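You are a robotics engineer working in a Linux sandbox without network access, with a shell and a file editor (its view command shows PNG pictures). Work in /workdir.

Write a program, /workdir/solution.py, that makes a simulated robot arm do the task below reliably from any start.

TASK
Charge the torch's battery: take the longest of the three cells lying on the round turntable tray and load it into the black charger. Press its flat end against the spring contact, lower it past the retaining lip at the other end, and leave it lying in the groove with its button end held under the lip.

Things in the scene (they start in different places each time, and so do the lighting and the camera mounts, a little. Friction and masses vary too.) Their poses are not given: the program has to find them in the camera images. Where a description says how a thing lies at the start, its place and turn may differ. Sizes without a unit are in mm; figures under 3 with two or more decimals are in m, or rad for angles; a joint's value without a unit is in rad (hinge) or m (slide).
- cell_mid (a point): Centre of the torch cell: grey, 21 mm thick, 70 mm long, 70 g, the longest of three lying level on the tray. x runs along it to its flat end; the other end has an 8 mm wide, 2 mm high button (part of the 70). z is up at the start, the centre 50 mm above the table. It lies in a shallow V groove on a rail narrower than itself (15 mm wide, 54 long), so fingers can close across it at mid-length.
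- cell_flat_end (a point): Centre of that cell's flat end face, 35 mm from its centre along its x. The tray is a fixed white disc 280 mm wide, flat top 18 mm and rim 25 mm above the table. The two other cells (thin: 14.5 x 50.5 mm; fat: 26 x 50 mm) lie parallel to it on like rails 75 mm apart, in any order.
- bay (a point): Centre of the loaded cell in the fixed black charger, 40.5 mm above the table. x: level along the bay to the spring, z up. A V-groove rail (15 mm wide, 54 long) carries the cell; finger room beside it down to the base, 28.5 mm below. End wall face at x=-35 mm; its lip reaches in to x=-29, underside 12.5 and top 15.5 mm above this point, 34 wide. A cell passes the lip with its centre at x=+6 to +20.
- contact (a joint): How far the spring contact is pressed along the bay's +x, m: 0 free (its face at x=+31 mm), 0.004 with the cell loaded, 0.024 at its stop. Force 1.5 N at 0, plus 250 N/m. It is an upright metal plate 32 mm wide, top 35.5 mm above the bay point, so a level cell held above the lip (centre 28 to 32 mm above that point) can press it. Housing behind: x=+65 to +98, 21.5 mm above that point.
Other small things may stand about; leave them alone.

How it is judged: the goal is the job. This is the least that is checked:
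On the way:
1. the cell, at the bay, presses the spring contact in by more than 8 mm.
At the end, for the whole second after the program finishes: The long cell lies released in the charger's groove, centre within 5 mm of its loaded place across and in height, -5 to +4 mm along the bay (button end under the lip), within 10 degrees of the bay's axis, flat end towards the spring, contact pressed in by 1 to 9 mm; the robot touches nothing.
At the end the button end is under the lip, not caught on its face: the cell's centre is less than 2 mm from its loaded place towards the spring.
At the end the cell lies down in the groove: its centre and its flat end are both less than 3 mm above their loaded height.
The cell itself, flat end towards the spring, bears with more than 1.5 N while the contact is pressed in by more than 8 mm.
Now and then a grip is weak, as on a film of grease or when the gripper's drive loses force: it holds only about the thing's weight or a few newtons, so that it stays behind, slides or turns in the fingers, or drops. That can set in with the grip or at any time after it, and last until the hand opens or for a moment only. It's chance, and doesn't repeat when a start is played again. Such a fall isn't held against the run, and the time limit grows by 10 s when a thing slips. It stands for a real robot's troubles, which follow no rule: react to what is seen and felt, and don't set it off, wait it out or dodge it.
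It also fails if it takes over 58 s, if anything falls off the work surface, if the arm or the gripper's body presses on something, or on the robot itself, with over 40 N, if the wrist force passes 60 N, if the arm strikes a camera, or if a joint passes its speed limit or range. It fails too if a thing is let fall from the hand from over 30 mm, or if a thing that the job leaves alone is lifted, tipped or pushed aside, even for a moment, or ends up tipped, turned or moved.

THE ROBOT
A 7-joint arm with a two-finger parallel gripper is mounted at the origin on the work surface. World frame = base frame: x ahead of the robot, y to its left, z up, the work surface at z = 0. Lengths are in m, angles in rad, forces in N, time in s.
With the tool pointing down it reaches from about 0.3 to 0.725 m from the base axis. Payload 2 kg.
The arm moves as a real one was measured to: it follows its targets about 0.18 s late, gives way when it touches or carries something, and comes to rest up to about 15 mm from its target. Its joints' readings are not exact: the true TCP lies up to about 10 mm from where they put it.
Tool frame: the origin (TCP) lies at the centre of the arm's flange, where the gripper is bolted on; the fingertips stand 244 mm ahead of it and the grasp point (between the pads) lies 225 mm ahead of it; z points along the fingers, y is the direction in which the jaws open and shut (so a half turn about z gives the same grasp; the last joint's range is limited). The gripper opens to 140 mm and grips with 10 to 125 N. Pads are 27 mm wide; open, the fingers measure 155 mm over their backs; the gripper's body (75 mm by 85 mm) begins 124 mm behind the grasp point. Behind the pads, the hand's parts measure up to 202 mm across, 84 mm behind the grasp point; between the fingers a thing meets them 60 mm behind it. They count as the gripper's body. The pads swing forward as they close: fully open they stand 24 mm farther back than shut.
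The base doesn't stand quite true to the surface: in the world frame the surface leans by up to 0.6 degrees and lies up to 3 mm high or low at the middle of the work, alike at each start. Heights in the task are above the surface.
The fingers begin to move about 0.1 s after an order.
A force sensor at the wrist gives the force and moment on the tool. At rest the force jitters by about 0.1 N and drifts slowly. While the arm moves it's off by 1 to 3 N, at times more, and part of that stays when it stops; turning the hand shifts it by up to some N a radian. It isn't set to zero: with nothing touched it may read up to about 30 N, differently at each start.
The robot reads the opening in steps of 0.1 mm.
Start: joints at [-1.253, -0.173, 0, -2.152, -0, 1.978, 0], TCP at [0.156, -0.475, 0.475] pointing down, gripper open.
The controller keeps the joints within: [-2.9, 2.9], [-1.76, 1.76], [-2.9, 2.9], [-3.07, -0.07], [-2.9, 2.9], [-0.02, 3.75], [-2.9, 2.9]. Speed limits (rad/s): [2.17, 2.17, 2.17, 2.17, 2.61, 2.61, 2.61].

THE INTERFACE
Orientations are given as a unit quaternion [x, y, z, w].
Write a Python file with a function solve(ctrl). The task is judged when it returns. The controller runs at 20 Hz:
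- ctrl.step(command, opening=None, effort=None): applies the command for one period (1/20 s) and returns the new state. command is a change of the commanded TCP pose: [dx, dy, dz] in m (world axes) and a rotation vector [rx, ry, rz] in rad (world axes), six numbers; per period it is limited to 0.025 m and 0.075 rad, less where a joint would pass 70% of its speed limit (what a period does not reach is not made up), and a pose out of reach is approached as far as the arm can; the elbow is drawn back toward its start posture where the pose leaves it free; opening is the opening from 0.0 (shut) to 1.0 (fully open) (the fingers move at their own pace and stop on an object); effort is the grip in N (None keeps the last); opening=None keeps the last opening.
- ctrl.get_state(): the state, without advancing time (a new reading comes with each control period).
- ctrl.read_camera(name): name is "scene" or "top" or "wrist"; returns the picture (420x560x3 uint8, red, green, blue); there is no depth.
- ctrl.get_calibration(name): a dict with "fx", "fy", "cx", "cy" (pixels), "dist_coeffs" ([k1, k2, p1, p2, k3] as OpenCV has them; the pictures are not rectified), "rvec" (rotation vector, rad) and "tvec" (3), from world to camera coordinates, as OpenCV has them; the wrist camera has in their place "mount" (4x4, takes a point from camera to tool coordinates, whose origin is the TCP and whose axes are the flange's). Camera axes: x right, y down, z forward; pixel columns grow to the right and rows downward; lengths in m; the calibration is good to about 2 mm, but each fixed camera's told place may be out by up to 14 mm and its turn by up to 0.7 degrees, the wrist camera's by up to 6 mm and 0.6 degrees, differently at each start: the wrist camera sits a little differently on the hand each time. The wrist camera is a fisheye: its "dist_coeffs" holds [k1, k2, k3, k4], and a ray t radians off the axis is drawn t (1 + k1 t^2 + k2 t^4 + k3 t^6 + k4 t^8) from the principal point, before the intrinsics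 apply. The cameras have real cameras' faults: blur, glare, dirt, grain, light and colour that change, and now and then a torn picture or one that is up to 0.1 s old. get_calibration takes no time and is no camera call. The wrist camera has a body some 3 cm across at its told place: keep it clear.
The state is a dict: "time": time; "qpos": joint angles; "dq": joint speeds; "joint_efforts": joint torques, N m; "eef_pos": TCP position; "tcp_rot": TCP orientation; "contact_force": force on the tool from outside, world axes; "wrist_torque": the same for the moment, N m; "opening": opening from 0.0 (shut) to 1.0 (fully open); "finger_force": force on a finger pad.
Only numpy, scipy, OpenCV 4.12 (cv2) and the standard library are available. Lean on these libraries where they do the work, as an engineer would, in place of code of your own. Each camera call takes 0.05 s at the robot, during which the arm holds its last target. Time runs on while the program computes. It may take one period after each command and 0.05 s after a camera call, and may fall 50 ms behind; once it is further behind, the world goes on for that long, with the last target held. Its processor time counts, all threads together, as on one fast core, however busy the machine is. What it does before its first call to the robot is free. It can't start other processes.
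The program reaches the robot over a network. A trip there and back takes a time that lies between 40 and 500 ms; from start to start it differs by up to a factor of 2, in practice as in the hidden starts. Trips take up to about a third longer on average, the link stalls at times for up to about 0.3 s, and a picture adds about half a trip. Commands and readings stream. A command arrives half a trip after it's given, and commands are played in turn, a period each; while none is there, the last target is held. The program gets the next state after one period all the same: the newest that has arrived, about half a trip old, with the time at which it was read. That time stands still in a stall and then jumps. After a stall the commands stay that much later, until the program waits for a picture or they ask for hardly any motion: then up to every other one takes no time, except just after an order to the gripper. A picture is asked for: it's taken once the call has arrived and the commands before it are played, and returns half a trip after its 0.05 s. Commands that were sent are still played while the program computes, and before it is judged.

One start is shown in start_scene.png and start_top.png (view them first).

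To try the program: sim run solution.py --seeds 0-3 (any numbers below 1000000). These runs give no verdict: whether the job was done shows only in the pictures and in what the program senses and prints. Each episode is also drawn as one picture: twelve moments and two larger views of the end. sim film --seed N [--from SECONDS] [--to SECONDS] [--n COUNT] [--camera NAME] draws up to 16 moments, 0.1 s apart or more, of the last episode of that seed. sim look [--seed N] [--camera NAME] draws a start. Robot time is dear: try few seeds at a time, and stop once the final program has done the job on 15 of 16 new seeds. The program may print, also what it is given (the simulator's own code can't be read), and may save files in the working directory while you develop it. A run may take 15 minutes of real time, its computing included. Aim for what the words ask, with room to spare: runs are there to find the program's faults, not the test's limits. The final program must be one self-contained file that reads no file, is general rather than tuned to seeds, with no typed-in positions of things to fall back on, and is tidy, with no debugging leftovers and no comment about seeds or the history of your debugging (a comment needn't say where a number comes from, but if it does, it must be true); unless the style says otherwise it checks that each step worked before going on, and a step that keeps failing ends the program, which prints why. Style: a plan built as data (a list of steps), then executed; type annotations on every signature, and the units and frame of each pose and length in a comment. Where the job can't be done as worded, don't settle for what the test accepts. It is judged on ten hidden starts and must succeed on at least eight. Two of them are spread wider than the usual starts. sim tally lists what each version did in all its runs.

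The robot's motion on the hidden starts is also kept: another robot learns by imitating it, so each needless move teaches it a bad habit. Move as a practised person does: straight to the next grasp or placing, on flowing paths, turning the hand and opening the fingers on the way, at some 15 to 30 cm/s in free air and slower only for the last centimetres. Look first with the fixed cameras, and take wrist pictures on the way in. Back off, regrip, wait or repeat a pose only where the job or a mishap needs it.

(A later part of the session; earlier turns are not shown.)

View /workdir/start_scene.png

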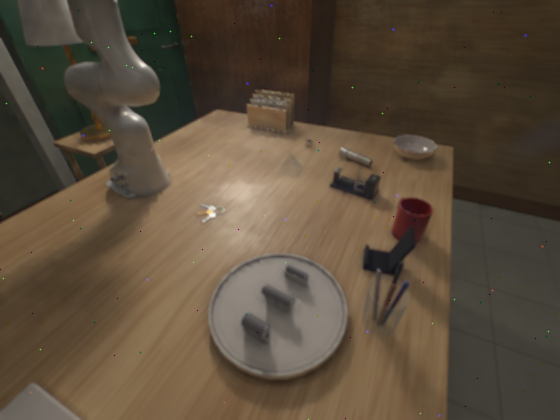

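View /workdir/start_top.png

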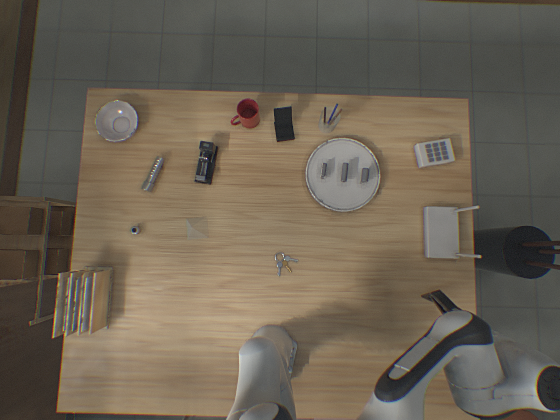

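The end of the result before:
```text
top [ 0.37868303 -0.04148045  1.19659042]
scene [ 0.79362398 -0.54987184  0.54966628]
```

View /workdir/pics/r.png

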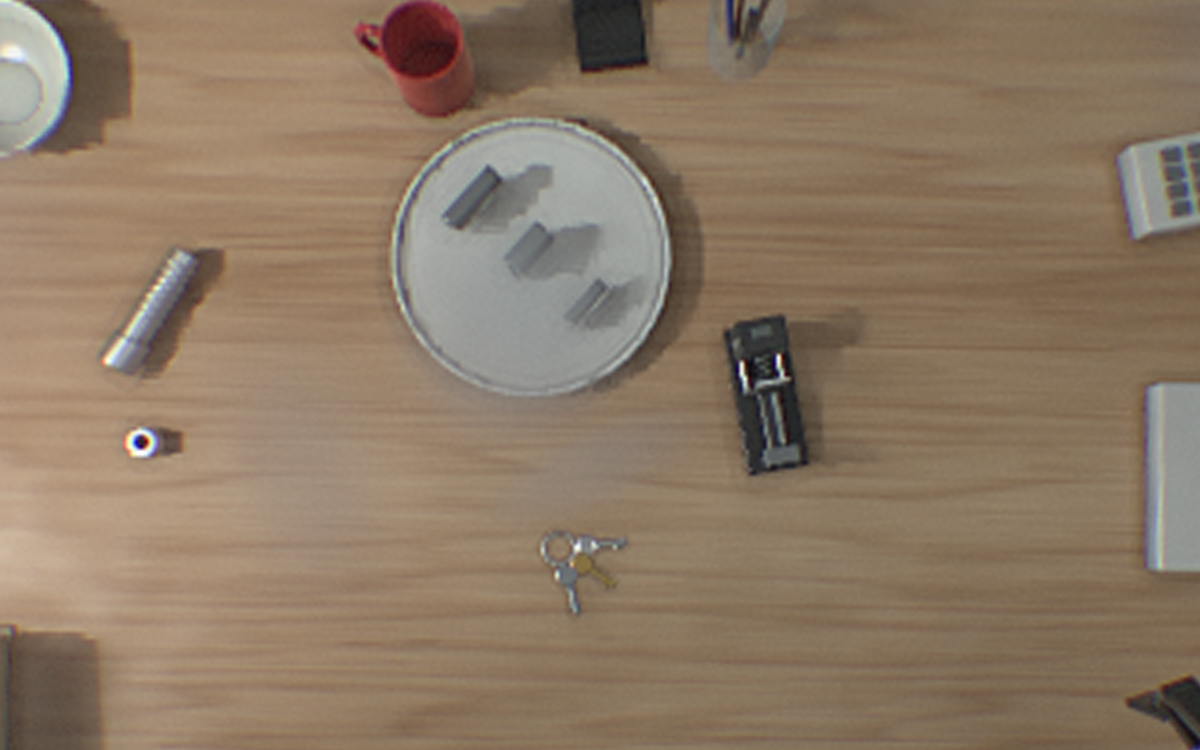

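```bash
cd /workdir; cat > dev/survey.py <<'E'
import numpy as np, cv2, pickle, time, os
from scipy.spatial.transform import Rotation as Ro
def down(yaw):
    c,s=np.cos(yaw),np.sin(yaw); return Ro.from_matrix(np.array([[c,s,0],[s,-c,0],[0,0,-1.]]))
def solve(ctrl):
    d={'cal':{n:ctrl.get_calibration(n) for n in ("scene","top","wrist")},'log':[],'pics':[]}
    s=ctrl.get_state(); C={'p':s['eef_pos'].copy(),'R':Ro.from_quat(s['tcp_rot'])}
    def step(p,R,op=None):
        st=ctrl.step(np.r_[p-C['p'],(R*C['R'].inv()).as_rotvec()],op); C['p']=p;C['R']=R
        d['log'].append((p.copy(),R.as_quat(),op,st))
    def go(g,R,T,op=None,wait=12):
        p=np.array(g)-R.apply([0,0,.225]); p0,R0=C['p'].copy(),C['R']; w=(R*R0.inv()).as_rotvec(); n=int(T*20)
        for i in range(1,n+1):
            u=i/n; u=u**3*(10-15*u+6*u*u); step(p0+u*(p-p0),Ro.from_rotvec(u*w)*R0,op)
        for i in range(wait): step(p,R,op)
    def pic(tag,cam='wrist'):
        a=ctrl.get_state(); im=ctrl.read_camera(cam); d['pics'].append((tag,cam,im,a,ctrl.get_state(),len(d['log'])))
    pic('top','top');pic('scene','scene');pic('start')
    y=np.radians(11); B=np.array([.48,-.171,0])
    go(B+[0,0,.20],down(y),2.2,0.4);pic('b200')
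    go(B+[0,0,.14],down(y),.8);pic('b140')
    go(B+[0,0,.115],down(y),.6);pic('b115')
    go(B+[0.08,0,.115],down(y),.8);pic('bfwd')
    go(B+[0.02,0,.115],Ro.from_rotvec([.5,0,0])*down(y+1.57),2.4,1.);pic('bside')
    go(B+[0.02,0,.115],Ro.from_rotvec([0,0.3,0])*down(y),2.2,1.);pic('btilt')
    y=np.radians(-40); B=np.array([.703,.127,0])
    go(B+[0,0,.20],down(y),2.0,0.4);pic('c200')
    go(B+[0,0,.14],down(y),.8);pic('c140')
    go(B+[0,0,.10],down(y),.8);pic('c100')
    go(B+[0,0,.10],down(y),.2,.15,16);pic('c100b')
    go(B+[0,0,.10],down(y),.2,0.,10);pic('c100c');pic('top','top');pic('scene','scene')
    pickle.dump(d,open('/workdir/data/survey.pkl','wb'))
E
sim run dev/survey.py --seeds 0; python3 -c "
import pickle,cv2,numpy as np
d=pickle.load(open('data/survey.pkl','rb'))
w=[p for p in d['pics'] if p[1]=='wrist'][1:]
for p in w: print(p[0],p[3]['eef_pos'].round(4),p[4]['eef_pos'].round(4),d['log'][p[5]-1][0].round(4),p[3]['time'],p[4]['time'],p[3]['opening'],p[3]['contact_force'].round(1)); cv2.imwrite('pics/s_%s.png'%p[0],cv2.resize(p[2][...,::-1],None,fx=2.5,fy=2.5,interpolation=cv2.INTER_CUBIC))
ims=[p[2][...,::-1] for p in w]+[w[0][2]*0]
cv2.imwrite('pics/m.png',np.vstack([np.hstack(ims[i*3:i*3+3]) for i in range(4)]))
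"
```

View /workdir/pics/m.png

```text
seed 0: ran (25.88 s)
  peaks (forces smoothed over 0.04 s; joint_speed as a share of its limit): {'wrist_N': 1.73, 'joint_speed': 0.69}
seed 0 drawn, picture: /workdir/pics/film_2_0.png
1 run
b200 [ 0.4752 -0.1673  0.4252] [ 0.4752 -0.1671  0.4255] [ 0.48  -0.171  0.425] 3.575 3.875 0.39999999999999997 [  3.7  10.3 -18.9]
b140 [ 0.4837 -0.1711  0.3662] [ 0.4837 -0.1711  0.3662] [ 0.48  -0.171  0.365] 5.275 5.5583 0.39999999999999997 [  3.9  10.1 -18.6]
b115 [ 0.4831 -0.1712  0.3425] [ 0.4831 -0.1712  0.3426] [ 0.48  -0.171  0.34 ] 6.7667 7.0583 0.39999999999999997 [  4.   10.3 -18.7]
bfwd [ 0.5554 -0.1697  0.3393] [ 0.5557 -0.1696  0.3397] [ 0.56  -0.171  0.34 ] 8.4583 8.7583 0.39999999999999997 [  3.9  10.3 -18.5]
bside [ 0.4966 -0.2744  0.3138] [ 0.4965 -0.2744  0.3138] [ 0.5    -0.2789  0.3125] 11.7667 12.0833 1.0 [  5.1   8.5 -19.5]
btilt [ 0.5617 -0.17    0.3306] [ 0.5617 -0.17    0.3306] [ 0.5665 -0.171   0.33  ] 14.8833 15.1833 1.0 [  4.   10.1 -18.6]
c200 [0.698  0.124  0.4241] [0.6982 0.1242 0.4245] [0.703 0.127 0.425] 17.775 18.15 0.39999999999999997 [  4.8  11.4 -18.8]
c140 [0.7062 0.1257 0.3643] [0.7062 0.1257 0.3643] [0.703 0.127 0.365] 19.55 19.85 0.39999999999999997 [  4.9  11.1 -19. ]
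c100 [0.7057 0.1256 0.3259] [0.7057 0.1256 0.3259] [0.703 0.127 0.325] 21.25 21.55 0.39999999999999997 [  4.9  11.3 -18.8]
c100b [0.7057 0.1256 0.3259] [0.7057 0.1256 0.3259] [0.703 0.127 0.325] 22.55 22.8417 0.15 [  4.8  11.4 -18.9]
c100c [0.7057 0.1256 0.3258] [0.7057 0.1257 0.3259] [0.703 0.127 0.325] 23.5417 23.8333 0.0 [  4.8  11.6 -18.5]
```

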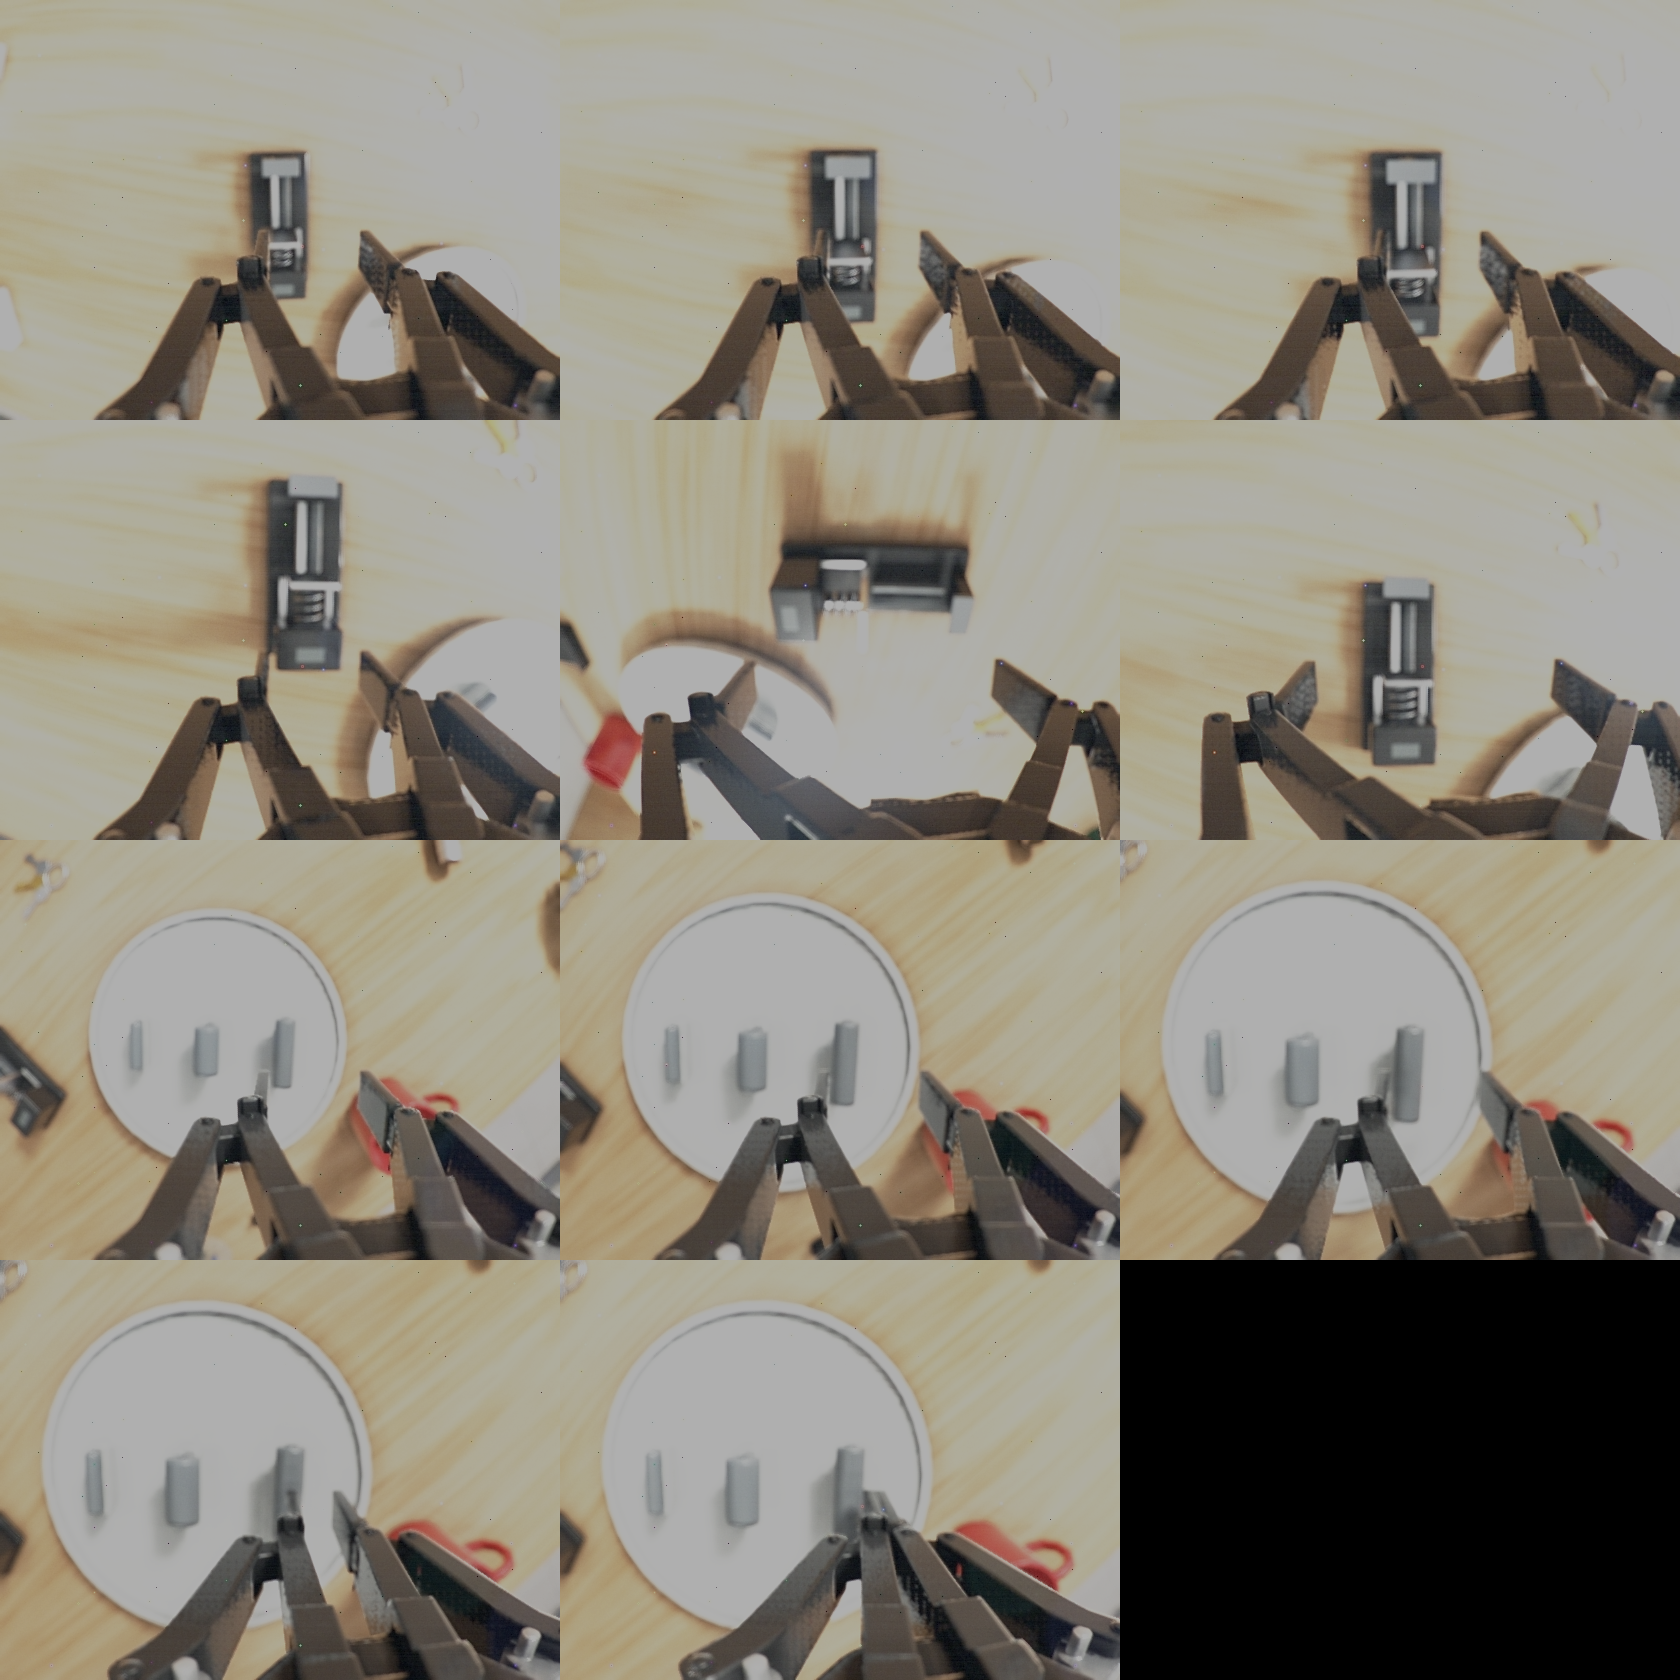

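```bash
cd /workdir; python3 -c "
import pickle,cv2,numpy as np
d=pickle.load(open('data/survey.pkl','rb'))
w={p[0]:p[2][...,::-1] for p in d['pics'] if p[1]=='wrist'}
def z(n,x,y,W,H,f=4): return cv2.resize(cv2.convertScaleAbs(w[n][y:y+H,x:x+W],alpha=1.35),None,fx=f,fy=f,interpolation=cv2.INTER_CUBIC)
cv2.imwrite('pics/m.png',np.hstack([z('b115',230,130,120,220),z('bfwd',245,45,120,220),z('btilt',220,140,120,220)]))
cv2.imwrite('pics/m2.png',np.vstack([z('bside',170,110,280,130,5),z('c100',70,170,280,130,5)]))
"
```

View /workdir/pics/m.png

View /workdir/pics/m2.png

View /workdir/pics/film_2_0.png

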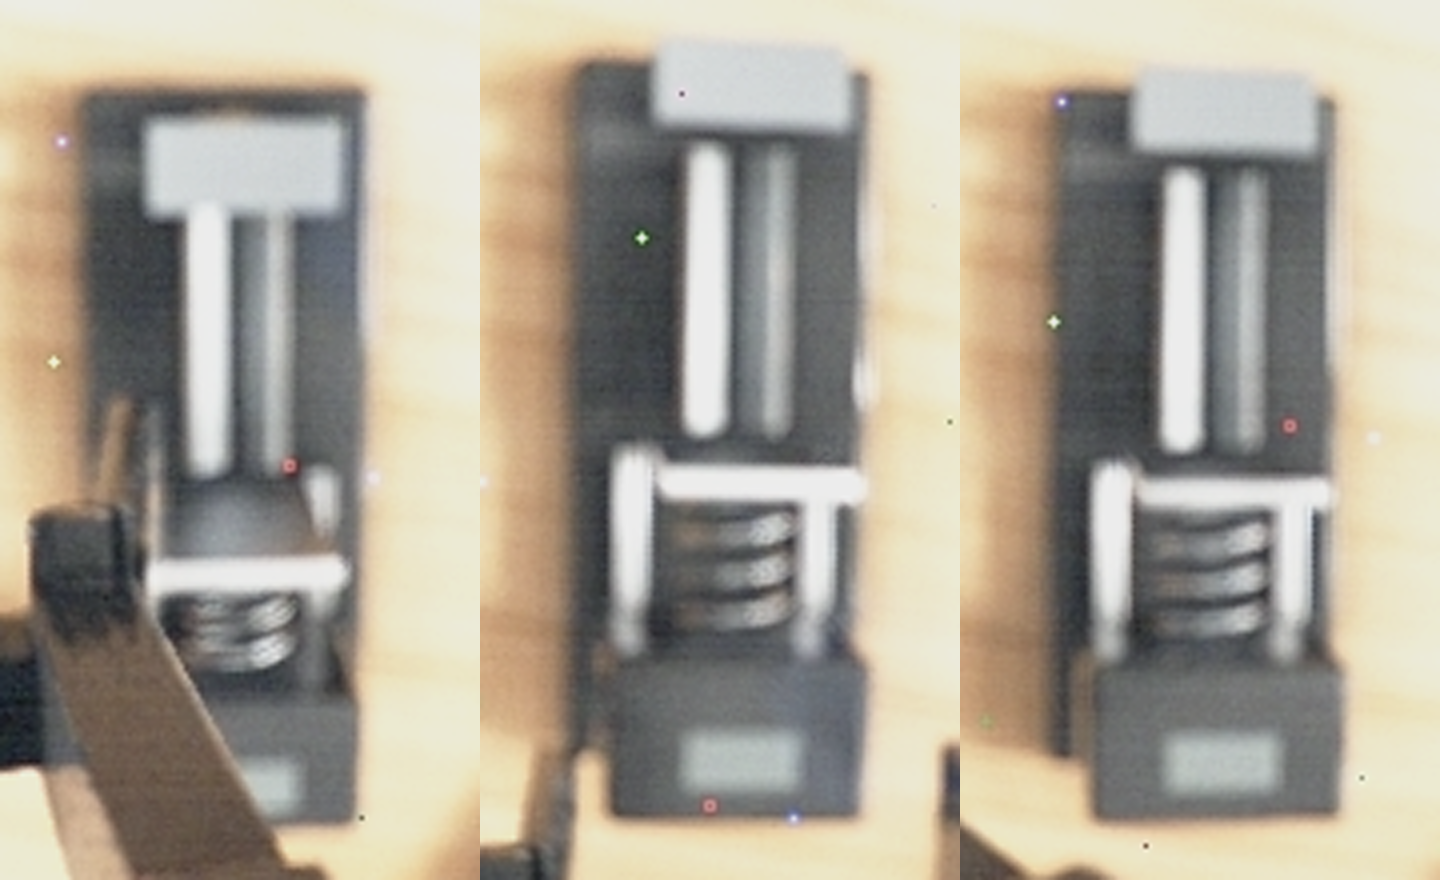

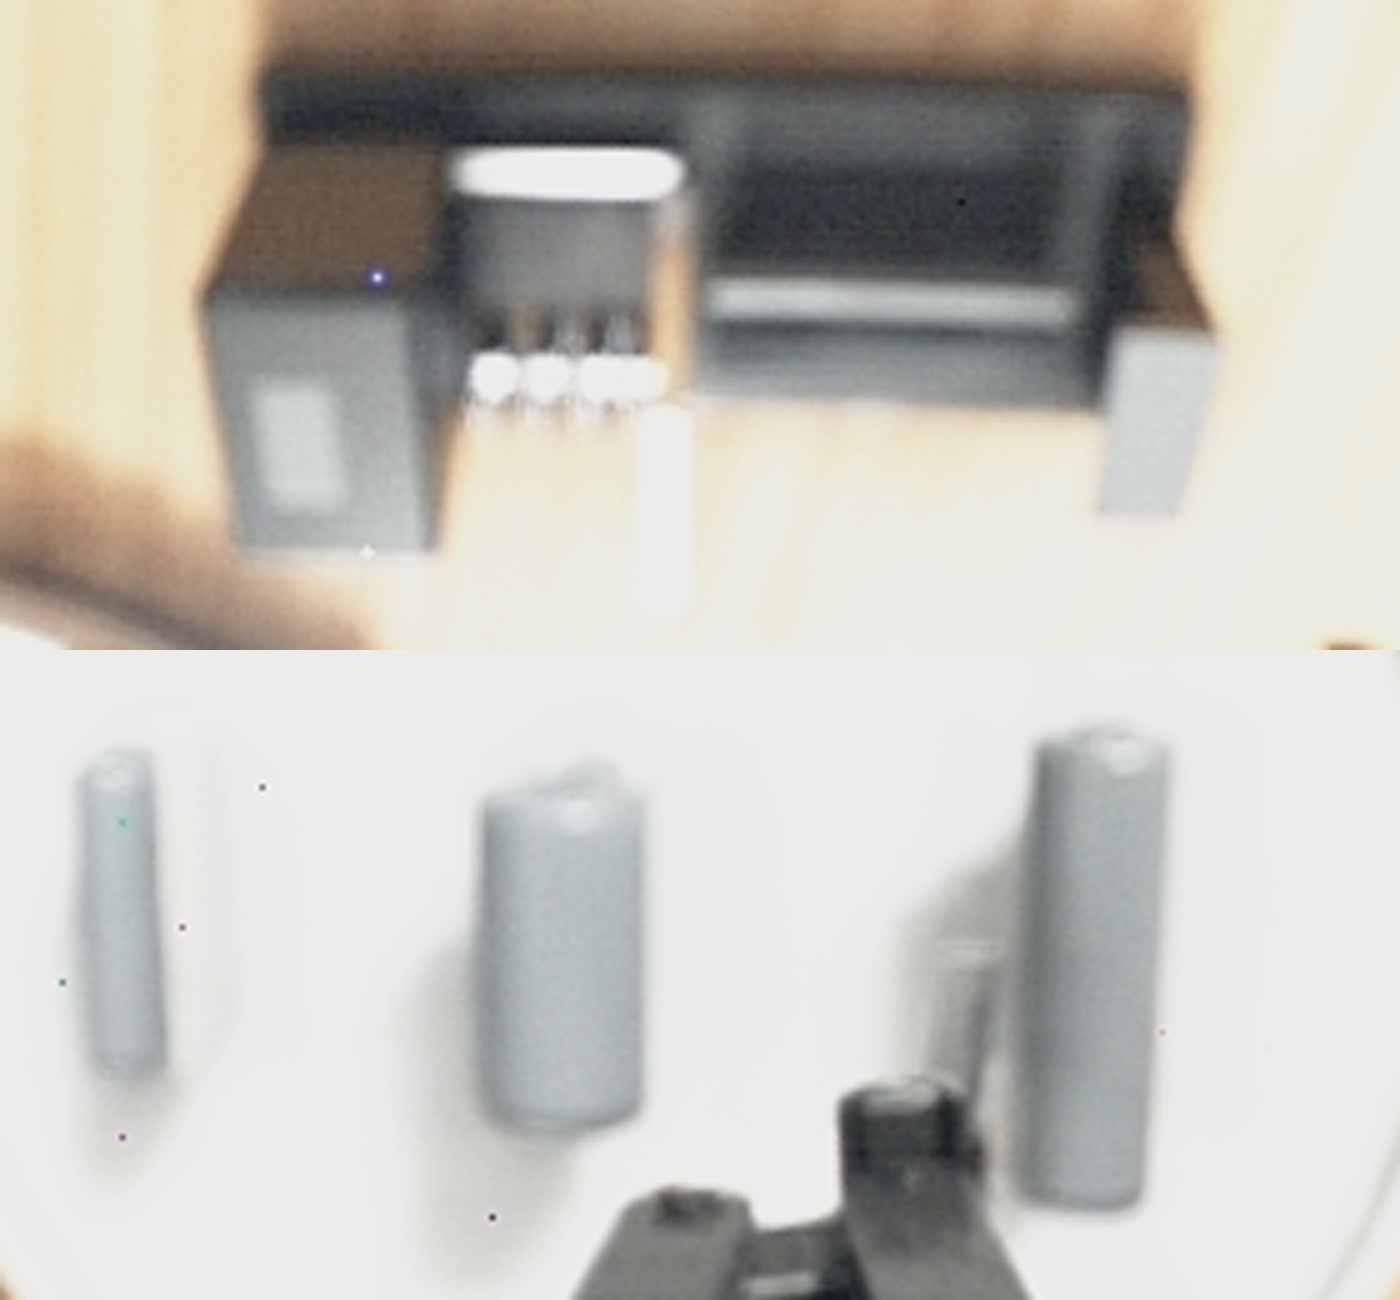

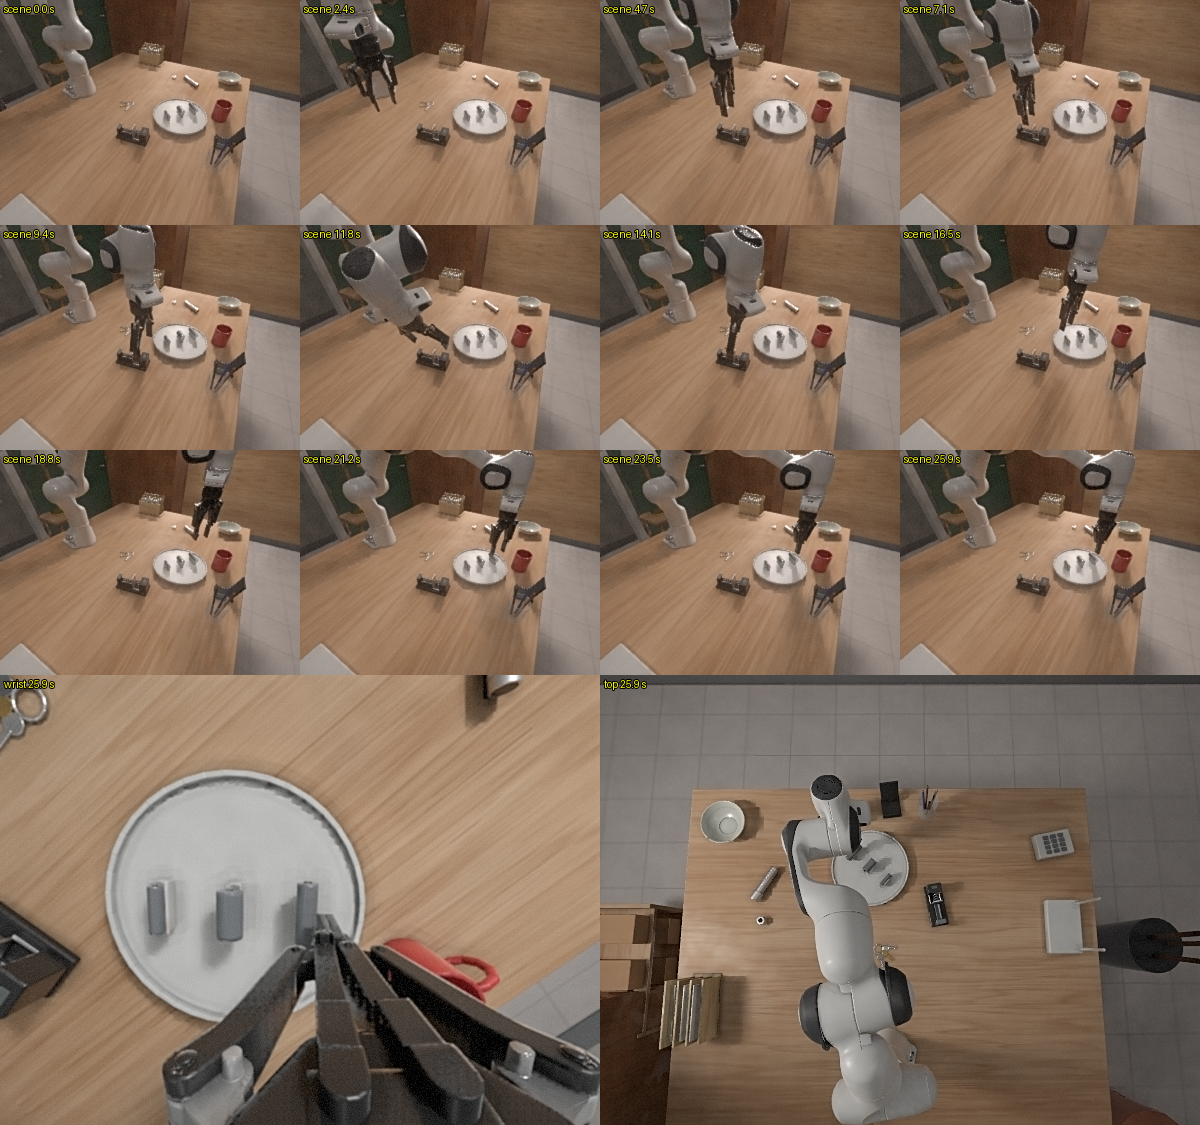

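```bash
cd /workdir; python3 -c "import matplotlib" ; cat > dev/plot.py <<'E'
import numpy as np, cv2
COL=[(0,0,220),(0,150,0),(220,0,0),(0,160,200),(180,0,180),(160,160,0),(0,0,0)]
def plot(panels,fn,W=1600,H=260):
    out=[]
    for title,t,Y in panels:
        Y=np.asarray(Y,float).reshape(len(t),-1); t=np.asarray(t); im=np.full((H,W,3),255,np.uint8)
        lo,hi=np.nanmin(Y),np.nanmax(Y)+1e-9; fx=lambda v:50+(v-t[0])/(t[-1]-t[0])*(W-60); fy=lambda v:H-15-(v-lo)/(hi-lo)*(H-30)
        st=10**np.floor(np.log10((hi-lo)/2.5)); st*=2 if (hi-lo)/st>12 else 1
        for v in np.arange(np.ceil(lo/st)*st,hi,st):
            cv2.line(im,(50,int(fy(v))),(W,int(fy(v))),(225,)*3 if abs(v)>1e-9 else (140,)*3); cv2.putText(im,'%.3g'%(v if abs(v)>1e-9 else 0),(0,int(fy(v))+4),0,.4,(0,0,0))
        for v in range(int(np.ceil(t[0])),int(t[-1])+1):
            cv2.line(im,(int(fx(v)),0),(int(fx(v)),H),(225,)*3); cv2.putText(im,str(v),(int(fx(v)),H-3),0,.4,(0,0,0))
        for i in range(Y.shape[1]): cv2.polylines(im,[(np.c_[fx(t),fy(Y[:,i])]*16).astype(np.int32)],False,COL[i%7],1,cv2.LINE_AA,4)
        cv2.putText(im,title,(60,14),0,.5,(0,0,0)); out.append(im)
    cv2.imwrite(fn,np.vstack(out))
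E
cat > dev/dyn.py <<'E'
import pickle,numpy as np,sys
sys.path.insert(0,'dev')
from plot import plot
from scipy.spatial.transform import Rotation as Ro
d=pickle.load(open('data/survey.pkl','rb'));L=d['log']
def fk(q):
    a=[0,0,0,.0825,-.0825,0,.088];dd=[.333,0,.316,0,.384,0,.107];al=np.array([0,-1,1,1,-1,1,1])*np.pi/2
    T=np.eye(4);Z=[];O=[]
    for i in range(7):
        ca,sa,c,s=np.cos(al[i]),np.sin(al[i]),np.cos(q[i]),np.sin(q[i])
        T=T@np.array([[c,-s,0,a[i]],[s*ca,c*ca,-sa,-dd[i]*sa],[s*sa,c*sa,ca,dd[i]*ca],[0,0,0,1]]);Z.append(T[:3,2]);O.append(T[:3,3])
    Z=np.array(Z);O=np.array(O)
    return T,np.vstack([np.cross(Z,T[:3,3]-O).T,Z.T])
if __name__=='__main__':
  t=np.array([l[3]['time'] for l in L]);P=np.array([l[3]['eef_pos'] for l in L]);C=np.array([l[0] for l in L])
  R=Ro.from_quat([l[3]['tcp_rot'] for l in L]);CR=Ro.from_quat([l[1] for l in L]);Q=np.array([l[3]['qpos'] for l in L])
  for i in (0,100,300): T,J=fk(Q[i]);print(T[:3,3]-P[i],(Ro.from_matrix(T[:3,:3])*R[i].inv()).as_rotvec())
  print(np.diff(t).round(3)[:120])
  k=7;Ci=np.maximum(np.arange(len(t))-k,0)
  e=np.c_[P-C[Ci],(R*CR[Ci].inv()).as_rotvec()]
  eq=np.array([np.linalg.pinv(fk(Q[i])[1])@e[i] for i in range(len(t))])
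  plot([('err mm',t,np.clip(e[:,:3]*1e3,-15,15)),('rot err deg',t,np.clip(np.degrees(e[:,3:]),-3,3)),('joint err mrad',t,np.clip(eq*1e3,-40,40)),('dq',t,np.clip([l[3]['dq'] for l in L],-.4,.4)),('F',t,np.array([l[3]['contact_force'] for l in L])-L[0][3]['contact_force'])],'pics/p.png')
  for p in d['pics'][3:]:
    i=p[5]-1;e=np.r_[p[4]['eef_pos']-C[i],(Ro.from_quat(p[4]['tcp_rot'])*CR[i].inv()).as_rotvec()]
    print(p[0],(e*1e3).round(1),(np.linalg.pinv(fk(Q[i])[1])@e*1e3).round(1),Q[i].round(2))
E
python3 dev/dyn.py
```

View /workdir/pics/p.png

```text
[ 1.85556337e-08 -5.41472049e-08 -3.39999518e-05] [-3.74700271e-16  1.69981217e-15 -1.45562612e-18]
[-1.53492660e-07  5.41794861e-07 -3.39953364e-05] [-1.66826188e-15  6.49437101e-16 -4.65732596e-17]
[ 1.46364380e-07  6.79476829e-07 -3.39928947e-05] [-1.64495154e-15 -1.11455983e-16  4.39474574e-16]
[0.058 0.05  0.058 0.05  0.042 0.058 0.05  0.05  0.05  0.05  0.05  0.05
 0.05  0.042 0.058 0.05  0.05  0.05  0.05  0.042 0.058 0.05  0.05  0.05
 0.05  0.05  0.05  0.042 0.058 0.05  0.05  0.05  0.042 0.05  0.05  0.058
 0.042 0.058 0.05  0.05  0.05  0.05  0.05  0.05  0.042 0.058 0.05  0.042
 0.058 0.05  0.042 0.058 0.05  0.042 0.058 0.35  0.05  0.05  0.042 0.058
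 0.05  0.042 0.058 0.05  0.05  0.05  0.042 0.05  0.058 0.05  0.05  0.042
 0.058 0.05  0.05  0.042 0.058 0.05  0.05  0.05  0.033 0.067 0.05  0.333
 0.05  0.058 0.042 0.058 0.05  0.05  0.042 0.058 0.042 0.05  0.05  0.058
 0.05  0.05  0.05  0.05  0.05  0.05  0.05  0.05  0.05  0.05  0.05  0.342
 0.05  0.042 0.058 0.05  0.042 0.042 0.067 0.05  0.05  0.042 0.058 0.033]
b200 [ -4.8   3.9   0.5   7.6  -0.4 -28. ] [  1.2 -17.8   1.1 -17.3  14.1  -2.2  22.6] [-0.62 -0.13  0.27 -2.23  0.05  2.1  -0.53]
b140 [  3.7  -0.1   1.2  17.    6.  -13.5] [  0.8  10.5   0.5  18.7  15.5 -19.7   5.4] [-0.51 -0.02  0.17 -2.27  0.02  2.24 -0.53]
b115 [  3.1  -0.2   2.6  16.2   4.9 -10.2] [  0.4   5.8   0.6  17.3  17.2 -21.6  -0.1] [-0.46  0.01  0.12 -2.3   0.02  2.3  -0.53]
bfwd [ -4.3   1.4  -0.3  13.4 -14.4   9.3] [ -5.9 -13.4   4.9 -22.3  22.7  18.5 -24.9] [-0.38  0.2   0.09 -2.06  0.    2.27 -0.5 ]
bside [ -3.5   4.4   1.4 -31.7  17.7 -14. ] [ 11.  -20.2  -3.8 -25.3 -24.6  21.3  34.7] [-0.68  0.26  0.14 -2.    0.39  1.97 -2.49]
btilt [ -4.8   1.    0.7  25.6 -23.1  14.8] [ -9.1 -19.4   5.5 -28.9  24.1  26.4 -32.6] [-0.27  0.29 -0.01 -1.9  -0.06  1.92 -0.47]
c200 [-4.8 -2.8 -0.5 18.2 -4.8 22.2] [-11.1 -23.2   8.  -39.9  14.6  24.  -30.6] [ 0.15  0.52  0.03 -1.35  0.    1.88  0.85]
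c140 [ 3.2 -1.3 -0.7 13.6  9.8 20.6] [ -9.9  14.3   8.1  23.   11.  -16.4 -28.2] [ 0.16  0.59  0.02 -1.39  0.    1.97  0.85]
c100 [ 2.7 -1.4  0.9 12.2  9.2 19.9] [ -9.9  10.1   8.3  20.6   9.5 -17.9 -27.5] [ 0.16  0.63  0.02 -1.43  0.    2.05  0.85]
c100b [ 2.7 -1.4  0.9 11.5  9.1 19.8] [ -9.7  10.1   8.   20.6   8.9 -17.9 -27.2] [ 0.16  0.63  0.02 -1.43  0.    2.05  0.85]
c100c [ 2.7 -1.3  0.9 11.2  9.1 19.8] [ -9.5  10.1   7.9  20.6   8.6 -17.9 -27. ] [ 0.16  0.63  0.02 -1.43  0.    2.05  0.85]
top [ 2.7 -1.3  0.8 11.2  9.1 19.9] [ -9.5  10.1   7.9  20.6   8.6 -17.9 -27. ] [ 0.16  0.63  0.02 -1.43  0.    2.05  0.85]
scene [ 2.7 -1.4  0.9 11.1  9.1 19.9] [ -9.5  10.1   7.9  20.6   8.6 -17.9 -27. ] [ 0.16  0.63  0.02 -1.43  0.    2.05  0.85]
Traceback (most recent call last):
  File "<string>", line 1, in <module>
    import matplotlib
ModuleNotFoundError: No module named 'matplotlib'
```

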